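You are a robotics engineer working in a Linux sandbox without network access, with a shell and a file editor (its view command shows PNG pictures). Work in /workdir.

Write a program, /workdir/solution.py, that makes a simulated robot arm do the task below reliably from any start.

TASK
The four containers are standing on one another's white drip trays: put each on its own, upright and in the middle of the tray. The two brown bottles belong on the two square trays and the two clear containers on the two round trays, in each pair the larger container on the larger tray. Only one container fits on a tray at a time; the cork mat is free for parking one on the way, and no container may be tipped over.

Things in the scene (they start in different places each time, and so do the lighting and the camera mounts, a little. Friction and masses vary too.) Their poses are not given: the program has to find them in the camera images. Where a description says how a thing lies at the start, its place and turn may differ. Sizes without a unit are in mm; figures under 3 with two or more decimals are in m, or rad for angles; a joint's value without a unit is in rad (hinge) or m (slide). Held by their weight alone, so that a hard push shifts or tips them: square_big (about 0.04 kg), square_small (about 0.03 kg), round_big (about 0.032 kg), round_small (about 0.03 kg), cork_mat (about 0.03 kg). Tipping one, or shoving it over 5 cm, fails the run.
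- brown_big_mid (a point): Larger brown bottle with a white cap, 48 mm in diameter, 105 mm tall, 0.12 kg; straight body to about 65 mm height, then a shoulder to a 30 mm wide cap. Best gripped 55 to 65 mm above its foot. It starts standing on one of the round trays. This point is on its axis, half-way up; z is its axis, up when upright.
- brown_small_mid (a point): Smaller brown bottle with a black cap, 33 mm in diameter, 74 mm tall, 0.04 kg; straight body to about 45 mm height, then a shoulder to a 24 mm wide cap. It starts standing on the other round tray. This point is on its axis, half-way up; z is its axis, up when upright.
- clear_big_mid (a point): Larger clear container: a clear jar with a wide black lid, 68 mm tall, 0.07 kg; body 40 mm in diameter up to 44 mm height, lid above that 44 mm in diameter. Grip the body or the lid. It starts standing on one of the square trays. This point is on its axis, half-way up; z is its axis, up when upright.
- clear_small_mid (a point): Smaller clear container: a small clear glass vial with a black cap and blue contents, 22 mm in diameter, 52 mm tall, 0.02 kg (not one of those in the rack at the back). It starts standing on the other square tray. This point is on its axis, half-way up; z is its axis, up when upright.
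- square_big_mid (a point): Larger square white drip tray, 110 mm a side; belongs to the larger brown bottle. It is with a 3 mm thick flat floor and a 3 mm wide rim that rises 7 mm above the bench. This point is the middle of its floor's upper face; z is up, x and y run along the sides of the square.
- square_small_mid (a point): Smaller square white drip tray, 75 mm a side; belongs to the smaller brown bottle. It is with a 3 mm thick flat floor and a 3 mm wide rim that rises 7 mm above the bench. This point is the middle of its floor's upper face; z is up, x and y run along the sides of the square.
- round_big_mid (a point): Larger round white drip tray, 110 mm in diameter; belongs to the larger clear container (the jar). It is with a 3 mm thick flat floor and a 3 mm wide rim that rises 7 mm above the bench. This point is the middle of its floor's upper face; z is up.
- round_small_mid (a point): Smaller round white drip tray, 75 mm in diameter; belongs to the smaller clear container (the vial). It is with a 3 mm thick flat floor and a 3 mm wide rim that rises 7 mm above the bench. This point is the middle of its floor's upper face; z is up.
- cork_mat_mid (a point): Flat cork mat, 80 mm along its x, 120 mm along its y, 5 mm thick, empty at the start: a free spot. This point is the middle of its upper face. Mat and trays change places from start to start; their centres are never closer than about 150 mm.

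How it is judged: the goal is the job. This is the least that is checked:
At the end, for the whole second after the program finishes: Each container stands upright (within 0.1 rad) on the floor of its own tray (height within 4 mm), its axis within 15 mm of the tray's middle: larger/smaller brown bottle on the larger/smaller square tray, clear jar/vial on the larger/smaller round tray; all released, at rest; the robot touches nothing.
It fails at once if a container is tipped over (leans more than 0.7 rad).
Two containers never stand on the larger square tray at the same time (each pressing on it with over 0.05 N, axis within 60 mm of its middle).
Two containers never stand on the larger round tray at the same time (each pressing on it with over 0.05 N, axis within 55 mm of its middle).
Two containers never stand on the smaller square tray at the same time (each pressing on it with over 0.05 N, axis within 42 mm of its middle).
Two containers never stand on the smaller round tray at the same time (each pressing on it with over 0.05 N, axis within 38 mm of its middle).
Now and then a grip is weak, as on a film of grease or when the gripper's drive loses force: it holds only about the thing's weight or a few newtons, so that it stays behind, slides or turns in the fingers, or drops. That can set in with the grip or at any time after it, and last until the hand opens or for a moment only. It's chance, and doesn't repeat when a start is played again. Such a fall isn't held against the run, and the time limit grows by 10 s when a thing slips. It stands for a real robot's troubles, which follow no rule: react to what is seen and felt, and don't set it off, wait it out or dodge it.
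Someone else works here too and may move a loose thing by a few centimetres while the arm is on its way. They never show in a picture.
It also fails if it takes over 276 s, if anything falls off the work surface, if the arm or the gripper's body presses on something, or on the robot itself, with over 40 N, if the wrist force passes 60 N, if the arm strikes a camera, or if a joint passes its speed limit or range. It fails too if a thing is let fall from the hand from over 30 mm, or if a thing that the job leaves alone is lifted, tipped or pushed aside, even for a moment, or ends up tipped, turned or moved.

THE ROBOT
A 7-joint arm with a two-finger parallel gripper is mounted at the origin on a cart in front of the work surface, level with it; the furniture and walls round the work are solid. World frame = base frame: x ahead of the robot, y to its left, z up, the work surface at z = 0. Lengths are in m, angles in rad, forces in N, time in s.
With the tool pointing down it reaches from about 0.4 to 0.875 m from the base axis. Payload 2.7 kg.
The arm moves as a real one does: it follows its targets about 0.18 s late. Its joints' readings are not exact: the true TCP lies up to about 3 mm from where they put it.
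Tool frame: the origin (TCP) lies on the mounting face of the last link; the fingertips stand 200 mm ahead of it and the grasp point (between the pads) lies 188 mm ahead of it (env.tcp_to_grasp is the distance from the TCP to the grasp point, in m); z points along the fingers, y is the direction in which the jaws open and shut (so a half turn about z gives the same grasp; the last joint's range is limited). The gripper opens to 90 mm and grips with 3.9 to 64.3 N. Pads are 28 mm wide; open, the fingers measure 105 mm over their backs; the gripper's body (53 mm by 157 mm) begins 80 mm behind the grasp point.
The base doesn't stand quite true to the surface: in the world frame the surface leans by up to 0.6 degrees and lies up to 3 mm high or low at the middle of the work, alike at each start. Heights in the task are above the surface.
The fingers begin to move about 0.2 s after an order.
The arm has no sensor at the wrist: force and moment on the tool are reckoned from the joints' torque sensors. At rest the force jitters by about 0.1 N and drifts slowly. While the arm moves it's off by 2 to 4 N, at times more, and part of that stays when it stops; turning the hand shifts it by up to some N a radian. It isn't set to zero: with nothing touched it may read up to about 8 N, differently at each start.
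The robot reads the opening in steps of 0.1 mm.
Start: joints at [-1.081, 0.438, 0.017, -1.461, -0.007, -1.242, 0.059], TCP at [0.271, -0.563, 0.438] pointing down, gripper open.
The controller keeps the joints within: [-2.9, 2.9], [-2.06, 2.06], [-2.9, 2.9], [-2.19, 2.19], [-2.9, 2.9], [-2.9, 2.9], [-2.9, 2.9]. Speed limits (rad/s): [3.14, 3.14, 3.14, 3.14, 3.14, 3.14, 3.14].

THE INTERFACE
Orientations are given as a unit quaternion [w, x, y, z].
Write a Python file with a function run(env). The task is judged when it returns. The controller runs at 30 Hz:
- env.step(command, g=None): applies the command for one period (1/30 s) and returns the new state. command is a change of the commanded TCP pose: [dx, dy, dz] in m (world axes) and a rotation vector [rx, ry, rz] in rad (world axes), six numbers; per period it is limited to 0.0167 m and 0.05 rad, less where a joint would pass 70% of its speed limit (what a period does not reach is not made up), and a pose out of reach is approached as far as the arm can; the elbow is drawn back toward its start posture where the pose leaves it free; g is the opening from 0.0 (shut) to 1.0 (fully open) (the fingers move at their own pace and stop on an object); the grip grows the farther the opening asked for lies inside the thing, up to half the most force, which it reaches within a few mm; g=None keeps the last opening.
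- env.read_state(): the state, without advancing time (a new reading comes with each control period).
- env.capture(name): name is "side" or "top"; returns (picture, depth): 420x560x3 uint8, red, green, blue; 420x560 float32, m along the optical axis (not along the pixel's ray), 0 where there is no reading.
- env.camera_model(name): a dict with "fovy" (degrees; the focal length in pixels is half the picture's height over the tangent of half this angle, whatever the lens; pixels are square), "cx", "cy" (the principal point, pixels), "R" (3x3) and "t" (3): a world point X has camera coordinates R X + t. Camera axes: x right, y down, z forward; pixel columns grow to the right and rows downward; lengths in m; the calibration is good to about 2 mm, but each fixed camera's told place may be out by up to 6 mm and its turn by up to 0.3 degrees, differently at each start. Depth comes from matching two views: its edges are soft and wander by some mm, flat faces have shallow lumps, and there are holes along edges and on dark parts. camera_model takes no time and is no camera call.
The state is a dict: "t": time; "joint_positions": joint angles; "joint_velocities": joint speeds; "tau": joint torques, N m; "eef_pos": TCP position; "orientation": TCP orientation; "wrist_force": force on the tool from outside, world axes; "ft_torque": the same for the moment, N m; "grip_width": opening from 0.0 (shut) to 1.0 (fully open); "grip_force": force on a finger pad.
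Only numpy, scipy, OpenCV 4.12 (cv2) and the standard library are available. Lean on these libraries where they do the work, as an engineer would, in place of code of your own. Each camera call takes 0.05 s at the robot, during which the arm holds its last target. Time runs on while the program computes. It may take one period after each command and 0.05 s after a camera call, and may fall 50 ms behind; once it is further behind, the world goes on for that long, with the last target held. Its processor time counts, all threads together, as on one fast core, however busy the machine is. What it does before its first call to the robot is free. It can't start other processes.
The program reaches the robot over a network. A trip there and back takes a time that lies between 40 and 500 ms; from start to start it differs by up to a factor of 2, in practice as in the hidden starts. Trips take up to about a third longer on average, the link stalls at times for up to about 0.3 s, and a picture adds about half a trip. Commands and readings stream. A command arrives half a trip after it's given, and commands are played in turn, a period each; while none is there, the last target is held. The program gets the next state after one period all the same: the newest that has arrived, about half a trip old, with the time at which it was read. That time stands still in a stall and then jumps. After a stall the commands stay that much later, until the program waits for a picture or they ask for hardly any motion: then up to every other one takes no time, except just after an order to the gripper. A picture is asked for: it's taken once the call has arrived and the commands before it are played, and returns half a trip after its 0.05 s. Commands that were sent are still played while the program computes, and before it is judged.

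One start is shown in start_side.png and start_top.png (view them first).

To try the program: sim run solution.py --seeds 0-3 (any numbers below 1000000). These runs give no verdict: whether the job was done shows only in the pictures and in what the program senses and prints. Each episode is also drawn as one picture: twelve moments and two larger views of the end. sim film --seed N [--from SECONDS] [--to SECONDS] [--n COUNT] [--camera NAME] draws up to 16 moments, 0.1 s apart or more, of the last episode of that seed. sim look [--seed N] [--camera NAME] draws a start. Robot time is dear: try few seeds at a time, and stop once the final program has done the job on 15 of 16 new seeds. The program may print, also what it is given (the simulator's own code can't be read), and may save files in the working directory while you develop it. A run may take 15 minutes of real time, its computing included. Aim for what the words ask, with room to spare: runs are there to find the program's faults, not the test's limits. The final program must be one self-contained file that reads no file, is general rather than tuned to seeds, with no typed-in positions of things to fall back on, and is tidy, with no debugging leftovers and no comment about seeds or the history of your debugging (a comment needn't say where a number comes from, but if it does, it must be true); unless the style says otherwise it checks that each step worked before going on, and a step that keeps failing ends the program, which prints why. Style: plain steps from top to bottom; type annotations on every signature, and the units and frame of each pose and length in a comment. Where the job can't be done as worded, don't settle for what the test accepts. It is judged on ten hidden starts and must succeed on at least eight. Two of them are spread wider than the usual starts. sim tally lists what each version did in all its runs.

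View /workdir/start_side.png

View /workdir/start_top.png

```bash
cd /workdir; ls -la; sim --help; sim run --help; sim look --help; sim film --help; python3 -c "import numpy, scipy, cv2,sys; print(numpy.__version__, scipy.__version__, cv2.__version__, sys.version)"; nproc
```

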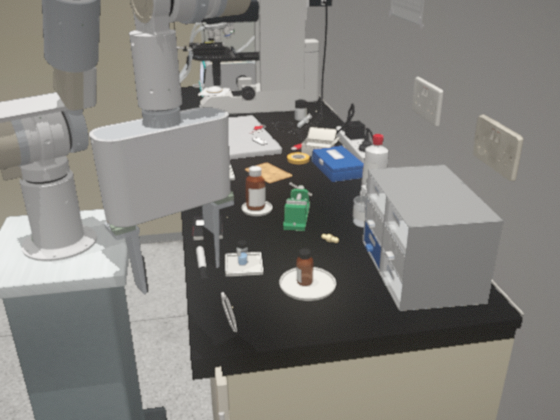

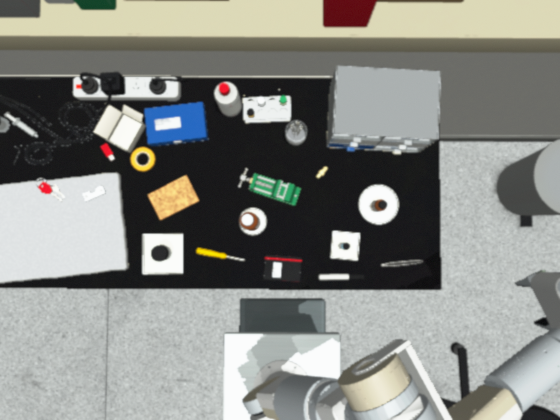

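```text
total 612
drwxr-xr-x  3 agent agent   4096 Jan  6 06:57 .
drwxr-xr-x 23 root  root    4096 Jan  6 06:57 ..
drwxr-xr-x  2 agent agent   4096 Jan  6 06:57 pics
-rw-r--r--  1 agent agent 311599 Jan  1  1970 start_side.png
-rw-r--r--  1 agent agent 297606 Jan  1  1970 start_top.png
usage: sim [-h] {run,look,film,tally} ...

positional arguments:
  {run,look,film,tally}

options:
  -h, --help            show this help message and exit
usage: sim run [-h] [--seeds SEEDS] [--film] program

positional arguments:
  program

options:
  -h, --help     show this help message and exit
  --seeds SEEDS
  --film
usage: sim look [-h] [--seed SEED] [--camera CAMERA]

options:
  -h, --help       show this help message and exit
  --seed SEED
  --camera CAMERA
usage: sim film [-h] [--seed SEED] [--from START] [--to STOP] [--n N]
                [--camera CAMERA]

options:
  -h, --help       show this help message and exit
  --seed SEED
  --from START
  --to STOP
  --n N
  --camera CAMERA
2.3.5 1.16.1 4.12.0 3.13.15 (main, Aug  5 2026, 12:25:43) [GCC 15.3.0]
4
```

```bash
cd /workdir; for s in 1 2 3 4 5 6; do sim look --seed $s --camera top; done; ls pics; sim tally
```

```bash
cd /workdir; mkdir -p data; cat > grab.py <<'E'
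import numpy as np, pickle, time, os
def run(env):
    out={}
    s=env.read_state(); print(s, env.tcp_to_grasp)
    print([a for a in dir(env) if not a.startswith('_')])
    for c in ('top','side'):
        out[c+'_m']=env.camera_model(c); print(out[c+'_m'])
        out[c]=[env.capture(c) for _ in range(3)]
        print(env.read_state()['t'])
    out['s']=s
    n=len(os.listdir('/workdir/data'))
    pickle.dump(out,open(f'/workdir/data/g{n}.pkl','wb'))
E
sim run grab.py --seeds 0-1; ls data
```

```text
picture: /workdir/pics/look_1.png
picture: /workdir/pics/look_2.png
picture: /workdir/pics/look_3.png
picture: /workdir/pics/look_4.png
picture: /workdir/pics/look_5.png
picture: /workdir/pics/look_6.png
look_1.png
look_2.png
look_3.png
look_4.png
look_5.png
look_6.png
no runs yet
```

```text
seed 0: ran (5.57 s)
  peaks (forces smoothed over 0.04 s; joint_speed as a share of its limit): {'wrist_N': 0.02, 'joint_speed': 0.0}
  printed:
    {'t': 0.0, 'joint_positions': array([-1.08091172,  0.43925164,  0.01657054, -1.46225324, -0.00727693,
           -1.24181781,  0.05851371]), 'joint_velocities': array([-1.42155348e-03, -5.01110348e-04, -1.21031720e-03, -7.96832077e-05,
            8.05262472e-04,  2.20724890e-03,  1.79734989e-04]), 'tau': array([ -1.2696393 , -38.20546038,  -2.20504785,  12.86997368,
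            -1.11300679,   0.24216312,   0.08906753]), 'eef_pos': array([ 0.27115277, -0.56302545,  0.437328  ]), 'orientation': array([-4.73622235e-04,  8.46705911e-01, -5.32060520e-01, -6.91739055e-04]), 'wrist_force': array([ 1.49719738,  1.61574882, -2.62588388]), 'ft_torque': array([ 0.24947032, -0.13193312,  0.0597446 ]), 'grip_force': 0.0, 'grip_width': 0.9994196428571429} 0.1882
    ['MotionError', 'camera_model', 'capture', 'read_state', 'step', 'tcp_to_grasp']
    {'fovy': 45.96434630601252, 'cx': 282.1919515967581, 'cy': 218.6675978559176, 'R': array([[ 0.00268435, -0.99999293, -0.002632  ],
           [-0.99874885, -0.00254956, -0.04994232],
           [ 0.04993525,  0.00276277, -0.99874864]]), 't': array([-0.0019454 ,  0.49160044,  1.35731005])}
    1.925
    {'fovy': 40.659248164201934, 'cx': 277.23355938036, 'cy': 209.2613298676957, 'R': array([[ 0.98212994, -0.1859201 , -0.02923188],
           [-0.10608636, -0.41859217, -0.90195691],
           [ 0.15545568,  0.88893999, -0.43083549]]), 't': array([-0.46536788,  0.10101645,  1.28840165])}
    4.05
seed 1: ran (4.68 s)
  peaks (forces smoothed over 0.04 s; joint_speed as a share of its limit): {'wrist_N': 0.02, 'joint_speed': 0.0}
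  printed:
    {'t': 0.0, 'joint_positions': array([-1.08090295,  0.43925967,  0.01655832, -1.46226196, -0.00727446,
           -1.24179463,  0.05849639]), 'joint_velocities': array([-1.21728923e-03,  1.76477082e-05,  1.45470665e-03,  1.12873407e-03,
            9.80604279e-04,  1.14695798e-03,  5.79925884e-04]), 'tau': array([ 8.40222361e-01, -3.73195789e+01, -5.35030137e-01,  1.11885313e+01,
           -3.45963937e-01, -2.68627634e-01, -1.44272856e-02]), 'eef_pos': array([ 0.27115321, -0.56302661,  0.4373198 ]), 'orientation': array([-4.70922423e-04,  8.46709711e-01, -5.32054478e-01, -6.89606760e-04]), 'wrist_force': array([-0.10800984, -2.44003267, -0.70139426]), 'ft_torque': array([-0.00263845,  0.00322566, -0.03677596]), 'grip_force': 0.0, 'grip_width': 0.9994196428571429} 0.1882
    ['MotionError', 'camera_model', 'capture', 'read_state', 'step', 'tcp_to_grasp']
    {'fovy': 45.96434630601252, 'cx': 282.1919515967581, 'cy': 218.6675978559176, 'R': array([[-0.01928194, -0.9998122 ,  0.00194276],
           [-0.99949255,  0.01922642, -0.02539653],
           [ 0.02535441, -0.00243147, -0.99967557]]), 't': array([-0.00962839,  0.45796755,  1.36442559])}
    1.525
    {'fovy': 40.659248164201934, 'cx': 277.23355938036, 'cy': 209.2613298676957, 'R': array([[ 0.98532589, -0.16972652, -0.01804973],
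           [-0.09404142, -0.45158951, -0.88725595],
           [ 0.1424398 ,  0.87593369, -0.46092416]]), 't': array([-0.47028159,  0.07361071,  1.29926967])}
    3.2167
2 run
g0.pkl
g1.pkl
```

```bash
cd /workdir; python3 -c "
import cv2,numpy as np
ims=[cv2.imread(f'pics/look_{i}.png') for i in range(1,7)]
print(ims[0].shape)
cv2.imwrite('m.png',np.vstack([np.hstack(ims[:3]),np.hstack(ims[3:])]))
import pickle
d=pickle.load(open('data/g0.pkl','rb'))
rows=[]
for c in ('top','side'):
    im,z=d[c][0]; m=d[c+'_m']; f=210/np.tan(np.radians(m['fovy']/2))
    v,u=np.mgrid[:420,:560]
    P=np.dstack([(u-m['cx'])/f*z,(v-m['cy'])/f*z,z]); W=(P-m['t'])@m['R']
    h=cv2.applyColorMap(np.clip((W[...,2]+.02)/.14*255,0,255).astype('uint8'),cv2.COLORMAP_TURBO); h[z==0]=0
    rows.append(np.hstack([im[...,::-1],h]))
cv2.imwrite('d.png',cv2.resize(np.vstack(rows),None,fx=1.7,fy=1.7))
"
```

View /workdir/m.png

View /workdir/d.png

```text
(420, 560, 3)
```

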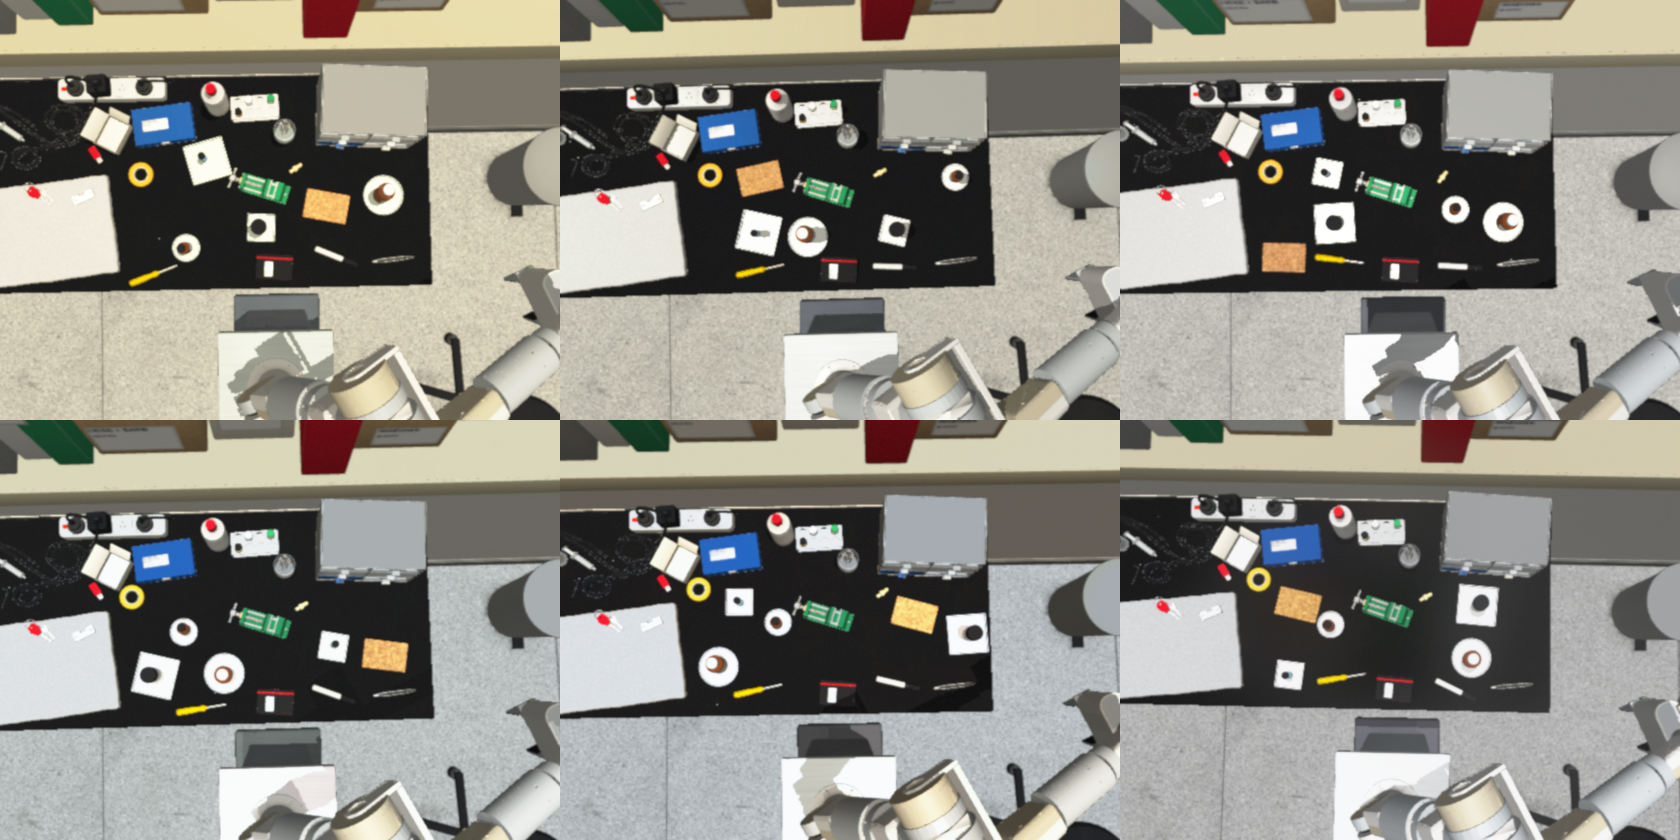

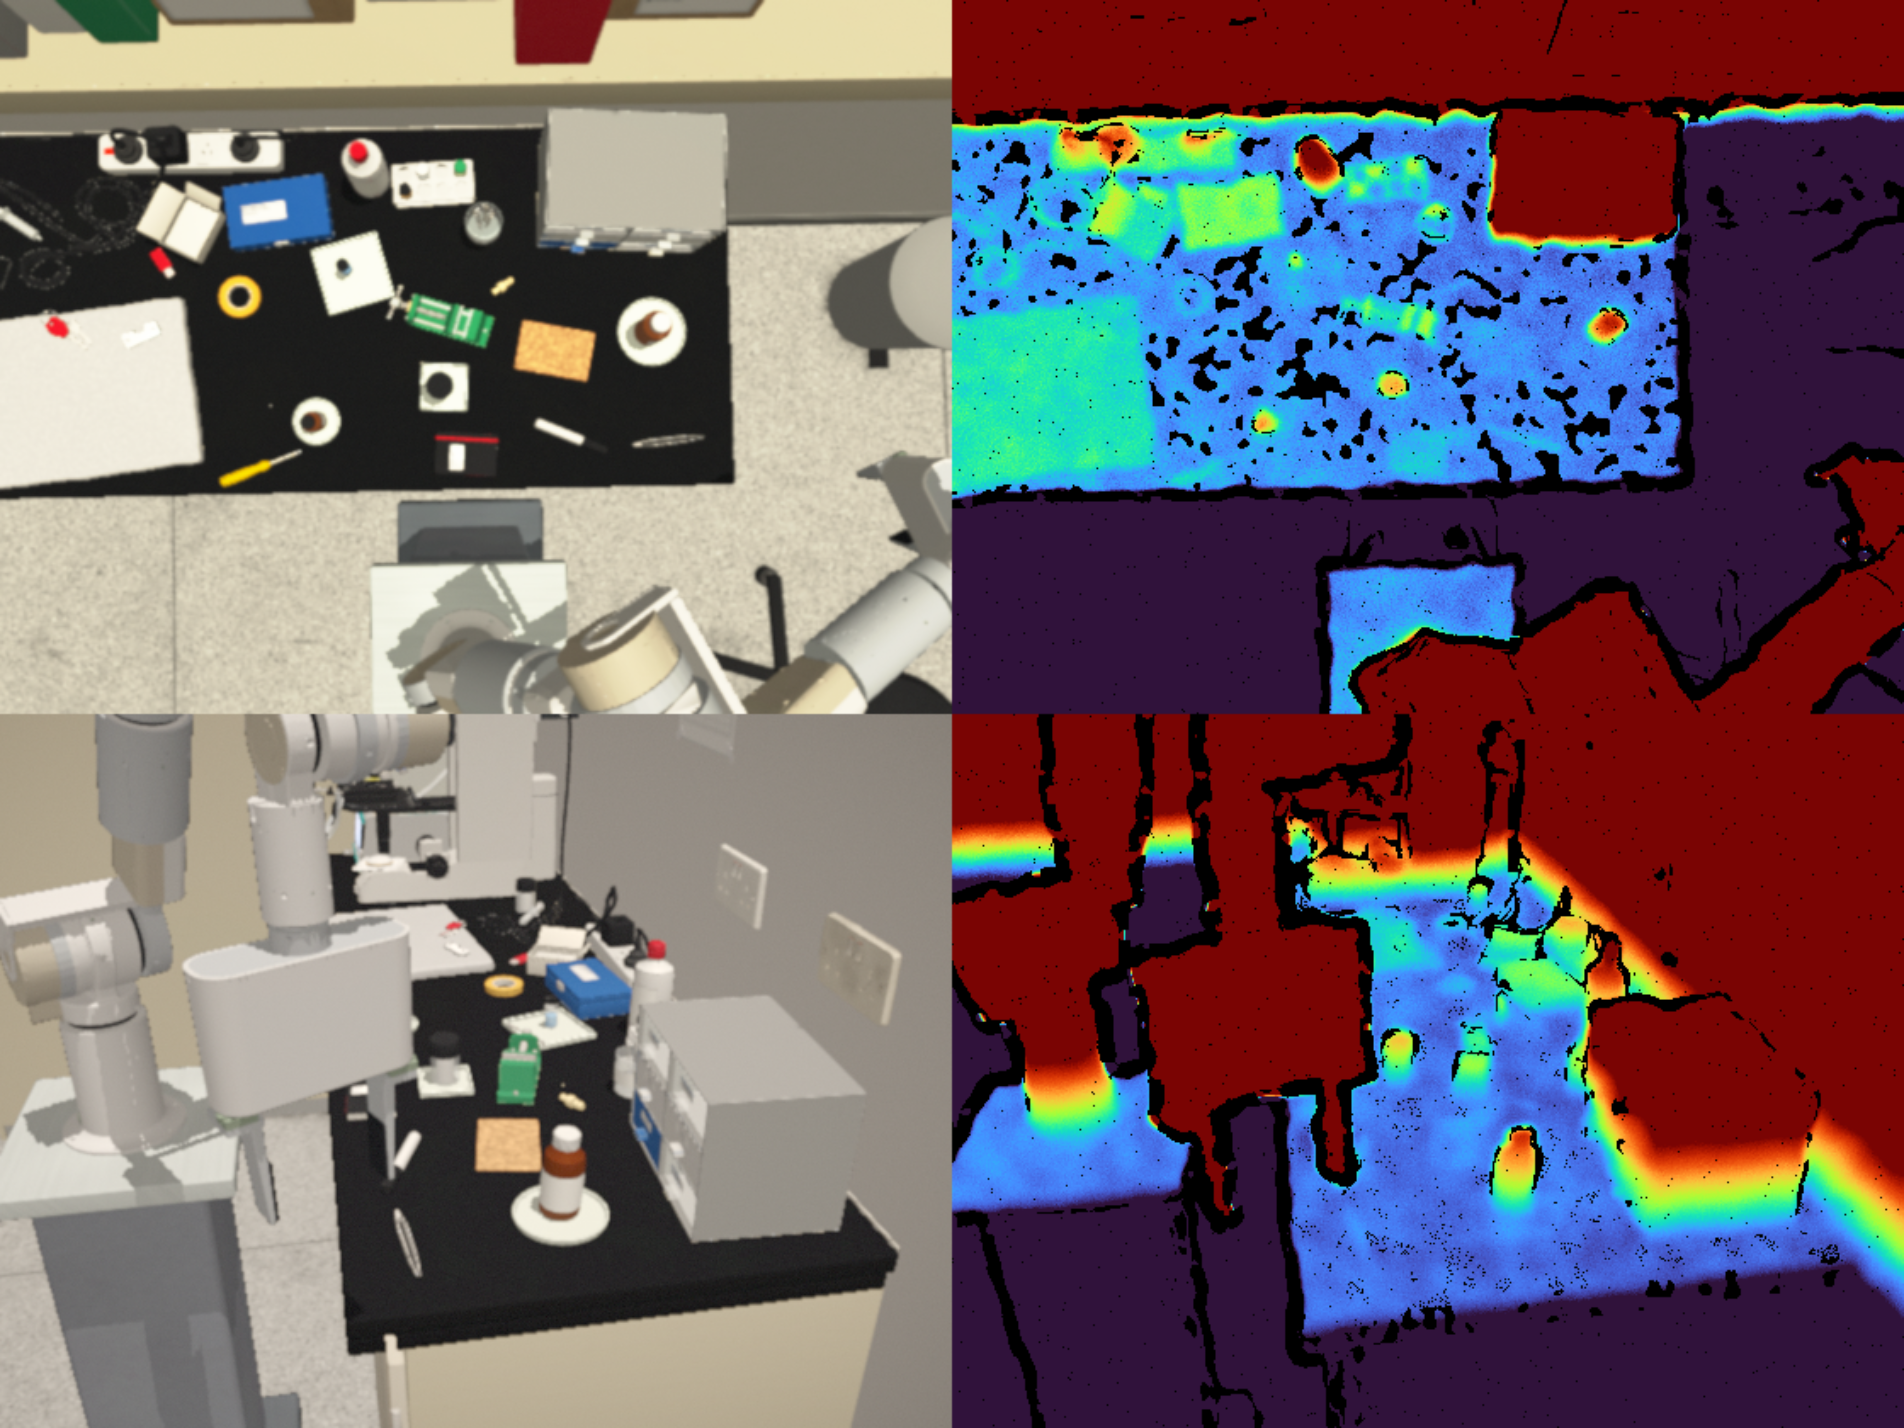

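```bash
cd /workdir; cat > ortho.py <<'E'
import cv2,numpy as np,pickle
def cloud(z,m):
    f=210/np.tan(np.radians(m['fovy']/2)); v,u=np.mgrid[:420,:560]
    P=np.dstack([(u-m['cx'])/f*z,(v-m['cy'])/f*z,z]); return (P-m['t'])@m['R']
if __name__=='__main__':
  for g in (0,1):
    d=pickle.load(open(f'data/g{g}.pkl','rb'))
    for c in('top','side'): m=d[c+'_m']; print(c,-m['R'].T@m['t'])
    m=d['top_m']; im,z=d['top'][0]; W=cloud(z,m)
    for n,(u,v) in dict(cab=(375,100),cabf=(375,135),cabl=(325,135),bottle=(215,92),blue=(165,125),vise=(275,192),board=(60,240),shelf=(280,30),shelf2=(280,50),wall=(280,66),edge=(240,283),right=(425,230),cart=(230,345),glass=(285,130)).items(): print(n,W[v,u].round(3), im[v,u])
    z0,z1=d['top'][0][1],d['top'][1][1]; ok=(z0>0)&(z1>0); ok[:100]=0;ok[290:]=0; ok[:,420:]=0
    print('temporal',np.median(abs(z0-z1)[ok]), np.std(d['top'][0][0].astype(float)-d['top'][1][0]))
E
python3 ortho.py
cat > ex.py <<'E'
import numpy as np, pickle, os, time
from scipy.spatial.transform import Rotation as Ro
def run(env):
    log=[];shots=[]
    s=env.read_state(); q=s['orientation']
    st=dict(p=s['eef_pos'].copy(),R=Ro.from_quat(q,scalar_first=True))
    def step(c,g=None):
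        s=env.step(c,g); log.append((st['p'].copy(),s)); return s
    def ori(yaw,tilt=0): return Ro.from_euler('z',yaw)*Ro.from_euler('y',-tilt)*Ro.from_euler('x',np.pi)
    def move(gp,R,g=None,v=.25):
        p=np.array(gp)-R.apply([0,0,.188]); dp=p-st['p']; dr=(R*st['R'].inv()).as_rotvec()
        n=int(30*max(np.linalg.norm(dp)/v*1.57,np.linalg.norm(dr)/1.*1.57,.4))
        for w in np.diff((1-np.cos(np.linspace(0,np.pi,n+1)))/2):
            st['p']=st['p']+dp*w; step(np.r_[dp*w,dr*w],g)
        st['R']=R
        for _ in range(25): s=step(np.zeros(6))
        print(round(s['t'],1),(s['eef_pos']-p).round(4),(Ro.from_quat(s['orientation'],scalar_first=True)*R.inv()).as_rotvec().round(3),s['joint_positions'].round(2),s['wrist_force'].round(1))
    def shot(): shots.append((env.capture('top'),env.capture('side'),env.read_state()))
    shot()
    move([.45,-.3,.22],ori(-np.pi/2));shot()
    move([.5,-.1,.17],ori(-np.pi/2));shot()
    move([.5,.2,.17],ori(-np.pi/2));shot()
    move([.38,.1,.17],ori(-np.pi/2));shot()
    move([.52,0,.17],ori(0));shot()
    move([.58,0,.17],ori(0,.8));shot()
    move([.52,0,.19],ori(np.pi/2*.9,.8));shot()
    move([.52,0,.19],ori(np.pi/2*.9,.8),0);shot()
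    move([.52,0,.19],ori(0),1)
    move([.52,0,.19],ori(-np.pi/2,.8),1);shot()
    pickle.dump(dict(log=log,shots=shots,top=env.camera_model('top'),side=env.camera_model('side')),open('data/ex.pkl','wb'))
E
sim run ex.py --seeds 2
python3 -c "
import cv2,numpy as np,pickle
d=pickle.load(open('data/ex.pkl','rb'))['shots'][1:]
for k,n in ((0,'m.png'),(1,'d.png')):
  ims=[s[k][0][...,::-1] for s in d]
  cv2.imwrite(n,np.vstack([np.hstack(ims[i:i+3]) for i in (0,3,6)]))
"
```

View /workdir/m.png

View /workdir/d.png

```text
top [ 0.42295529 -0.0151141   1.37563242]
side [ 0.28523538 -1.1846515   0.65568787]
cab [ 0.738 -0.249  0.179] [195 189 170]
cabf [ 0.657 -0.252  0.154] [211 206 188]
cabl [ 0.665 -0.131  0.124] [165 160 147]
bottle [0.776 0.144 0.14 ] [143  72  66]
blue [0.715 0.292 0.048] [254 253 246]
vise [ 0.529 -0.     0.046] [148 205 154]
board [0.411 0.587 0.026] [239 235 220]
shelf [ 0.644 -0.018  0.838] [233 221 173]
shelf2 [ 0.615 -0.018  0.855] [160 147 115]
wall [ 0.423 -0.015  1.376] [124 118 105]
edge [0.282 0.101 0.005] [27 28 26]
right [ 0.419 -0.415 -0.002] [27 27 27]
cart [0.113 0.132 0.003] [241 242 229]
glass [ 0.702 -0.031  0.017] [146 145 129]
temporal 0.003222108 1.017889681000388
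top [ 0.42321297 -0.00444196  1.3801581 ]
side [ 0.26747884 -1.1895483   0.63259807]
cab [ 0.777 -0.229  0.176] [182 182 173]
cabf [ 0.689 -0.227  0.181] [184 182 174]
cabl [ 0.725 -0.119  0.016] [45 45 42]
bottle [0.848 0.189 0.007] [29 31 32]
blue [0.746 0.32  0.042] [ 68 120 192]
vise [0.563 0.019 0.042] [ 61 138  90]
board [0.431 0.608 0.023] [233 231 225]
shelf [0.66 0.   0.84] [223 215 176]
shelf2 [ 0.637 -0.     0.842] [224 216 177]
wall [ 0.423 -0.004  1.38 ] [126 121  99]
edge [ 0.423 -0.004  1.38 ] [28 29 29]
right [ 0.461 -0.397  0.005] [26 28 28]
cart [0.145 0.141 0.009] [254 254 253]
glass [ 0.739 -0.008  0.016] [73 73 69]
temporal 0.0032293797 1.0594863727166028
seed 2: ran (40.58 s, 0.07 s of it while the program computed)
  peaks (forces smoothed over 0.04 s; joint_speed as a share of its limit): {'wrist_N': 1.37, 'joint_speed': 0.66}
  printed:
    3.9 [-0.0003  0.0005  0.0024] [-0.003 -0.002  0.001] [-0.53  0.3   0.01 -1.73 -0.   -1.11  1.05] [-0.7 -1.1 -1.9]
    7.4 [0.0006 0.0023 0.0007] [-0.     0.     0.005] [-0.16  0.3   0.04 -1.87 -0.02 -0.97  1.45] [-0.  -0.4 -2.4]
    11.4 [-0.0003  0.0013  0.0009] [-0.003 -0.001  0.004] [ 0.38  0.34  0.08 -1.81 -0.04 -0.99  2.04] [-1.4 -1.8 -2.6]
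    14.6 [ 0.0005 -0.0001  0.0008] [-0.002  0.001 -0.001] [ 0.41  0.11 -0.07 -2.12  0.01 -0.92  1.9 ] [ 0.  -0.4 -2.3]
    19.2 [0.0001 0.0001 0.0009] [ 0.001 -0.003 -0.   ] [ 0.05  0.32  0.02 -1.84 -0.01 -0.98  0.07] [-0.9  1.8 -3.3]
    22.6 [ 0.0082 -0.0005  0.0049] [0.002 0.075 0.003] [ 0.2   0.23 -0.17 -2.19  0.83 -0.01 -0.78] [-1.4 -0.9 -3. ]
    26.9 [0.0066 0.0001 0.0059] [-0.07   0.014  0.002] [-0.5   0.41  0.16 -1.81  0.7  -1.2  -2.13] [-2.4  0.2 -0.8]
    29.5 [ 0.0069 -0.0002  0.0059] [-0.07   0.015  0.003] [-0.51  0.42  0.16 -1.81  0.7  -1.2  -2.13] [-3.  -0.  -1.1]
    34.1 [ 0.0063 -0.0004  0.0062] [ 0.004  0.07  -0.001] [ 0.18  0.35 -0.15 -1.74  0.06 -1.12  0.01] [ 0.5  0.6 -3.3]
    37.7 [0.0066 0.0006 0.0051] [ 0.068 -0.003  0.005] [ 0.82  0.63 -0.53 -1.74 -0.42 -1.13  2.15] [-0.5 -0.6 -1.5]
seed 2 drawn, picture: /workdir/pics/film_3_2.png
1 run
```

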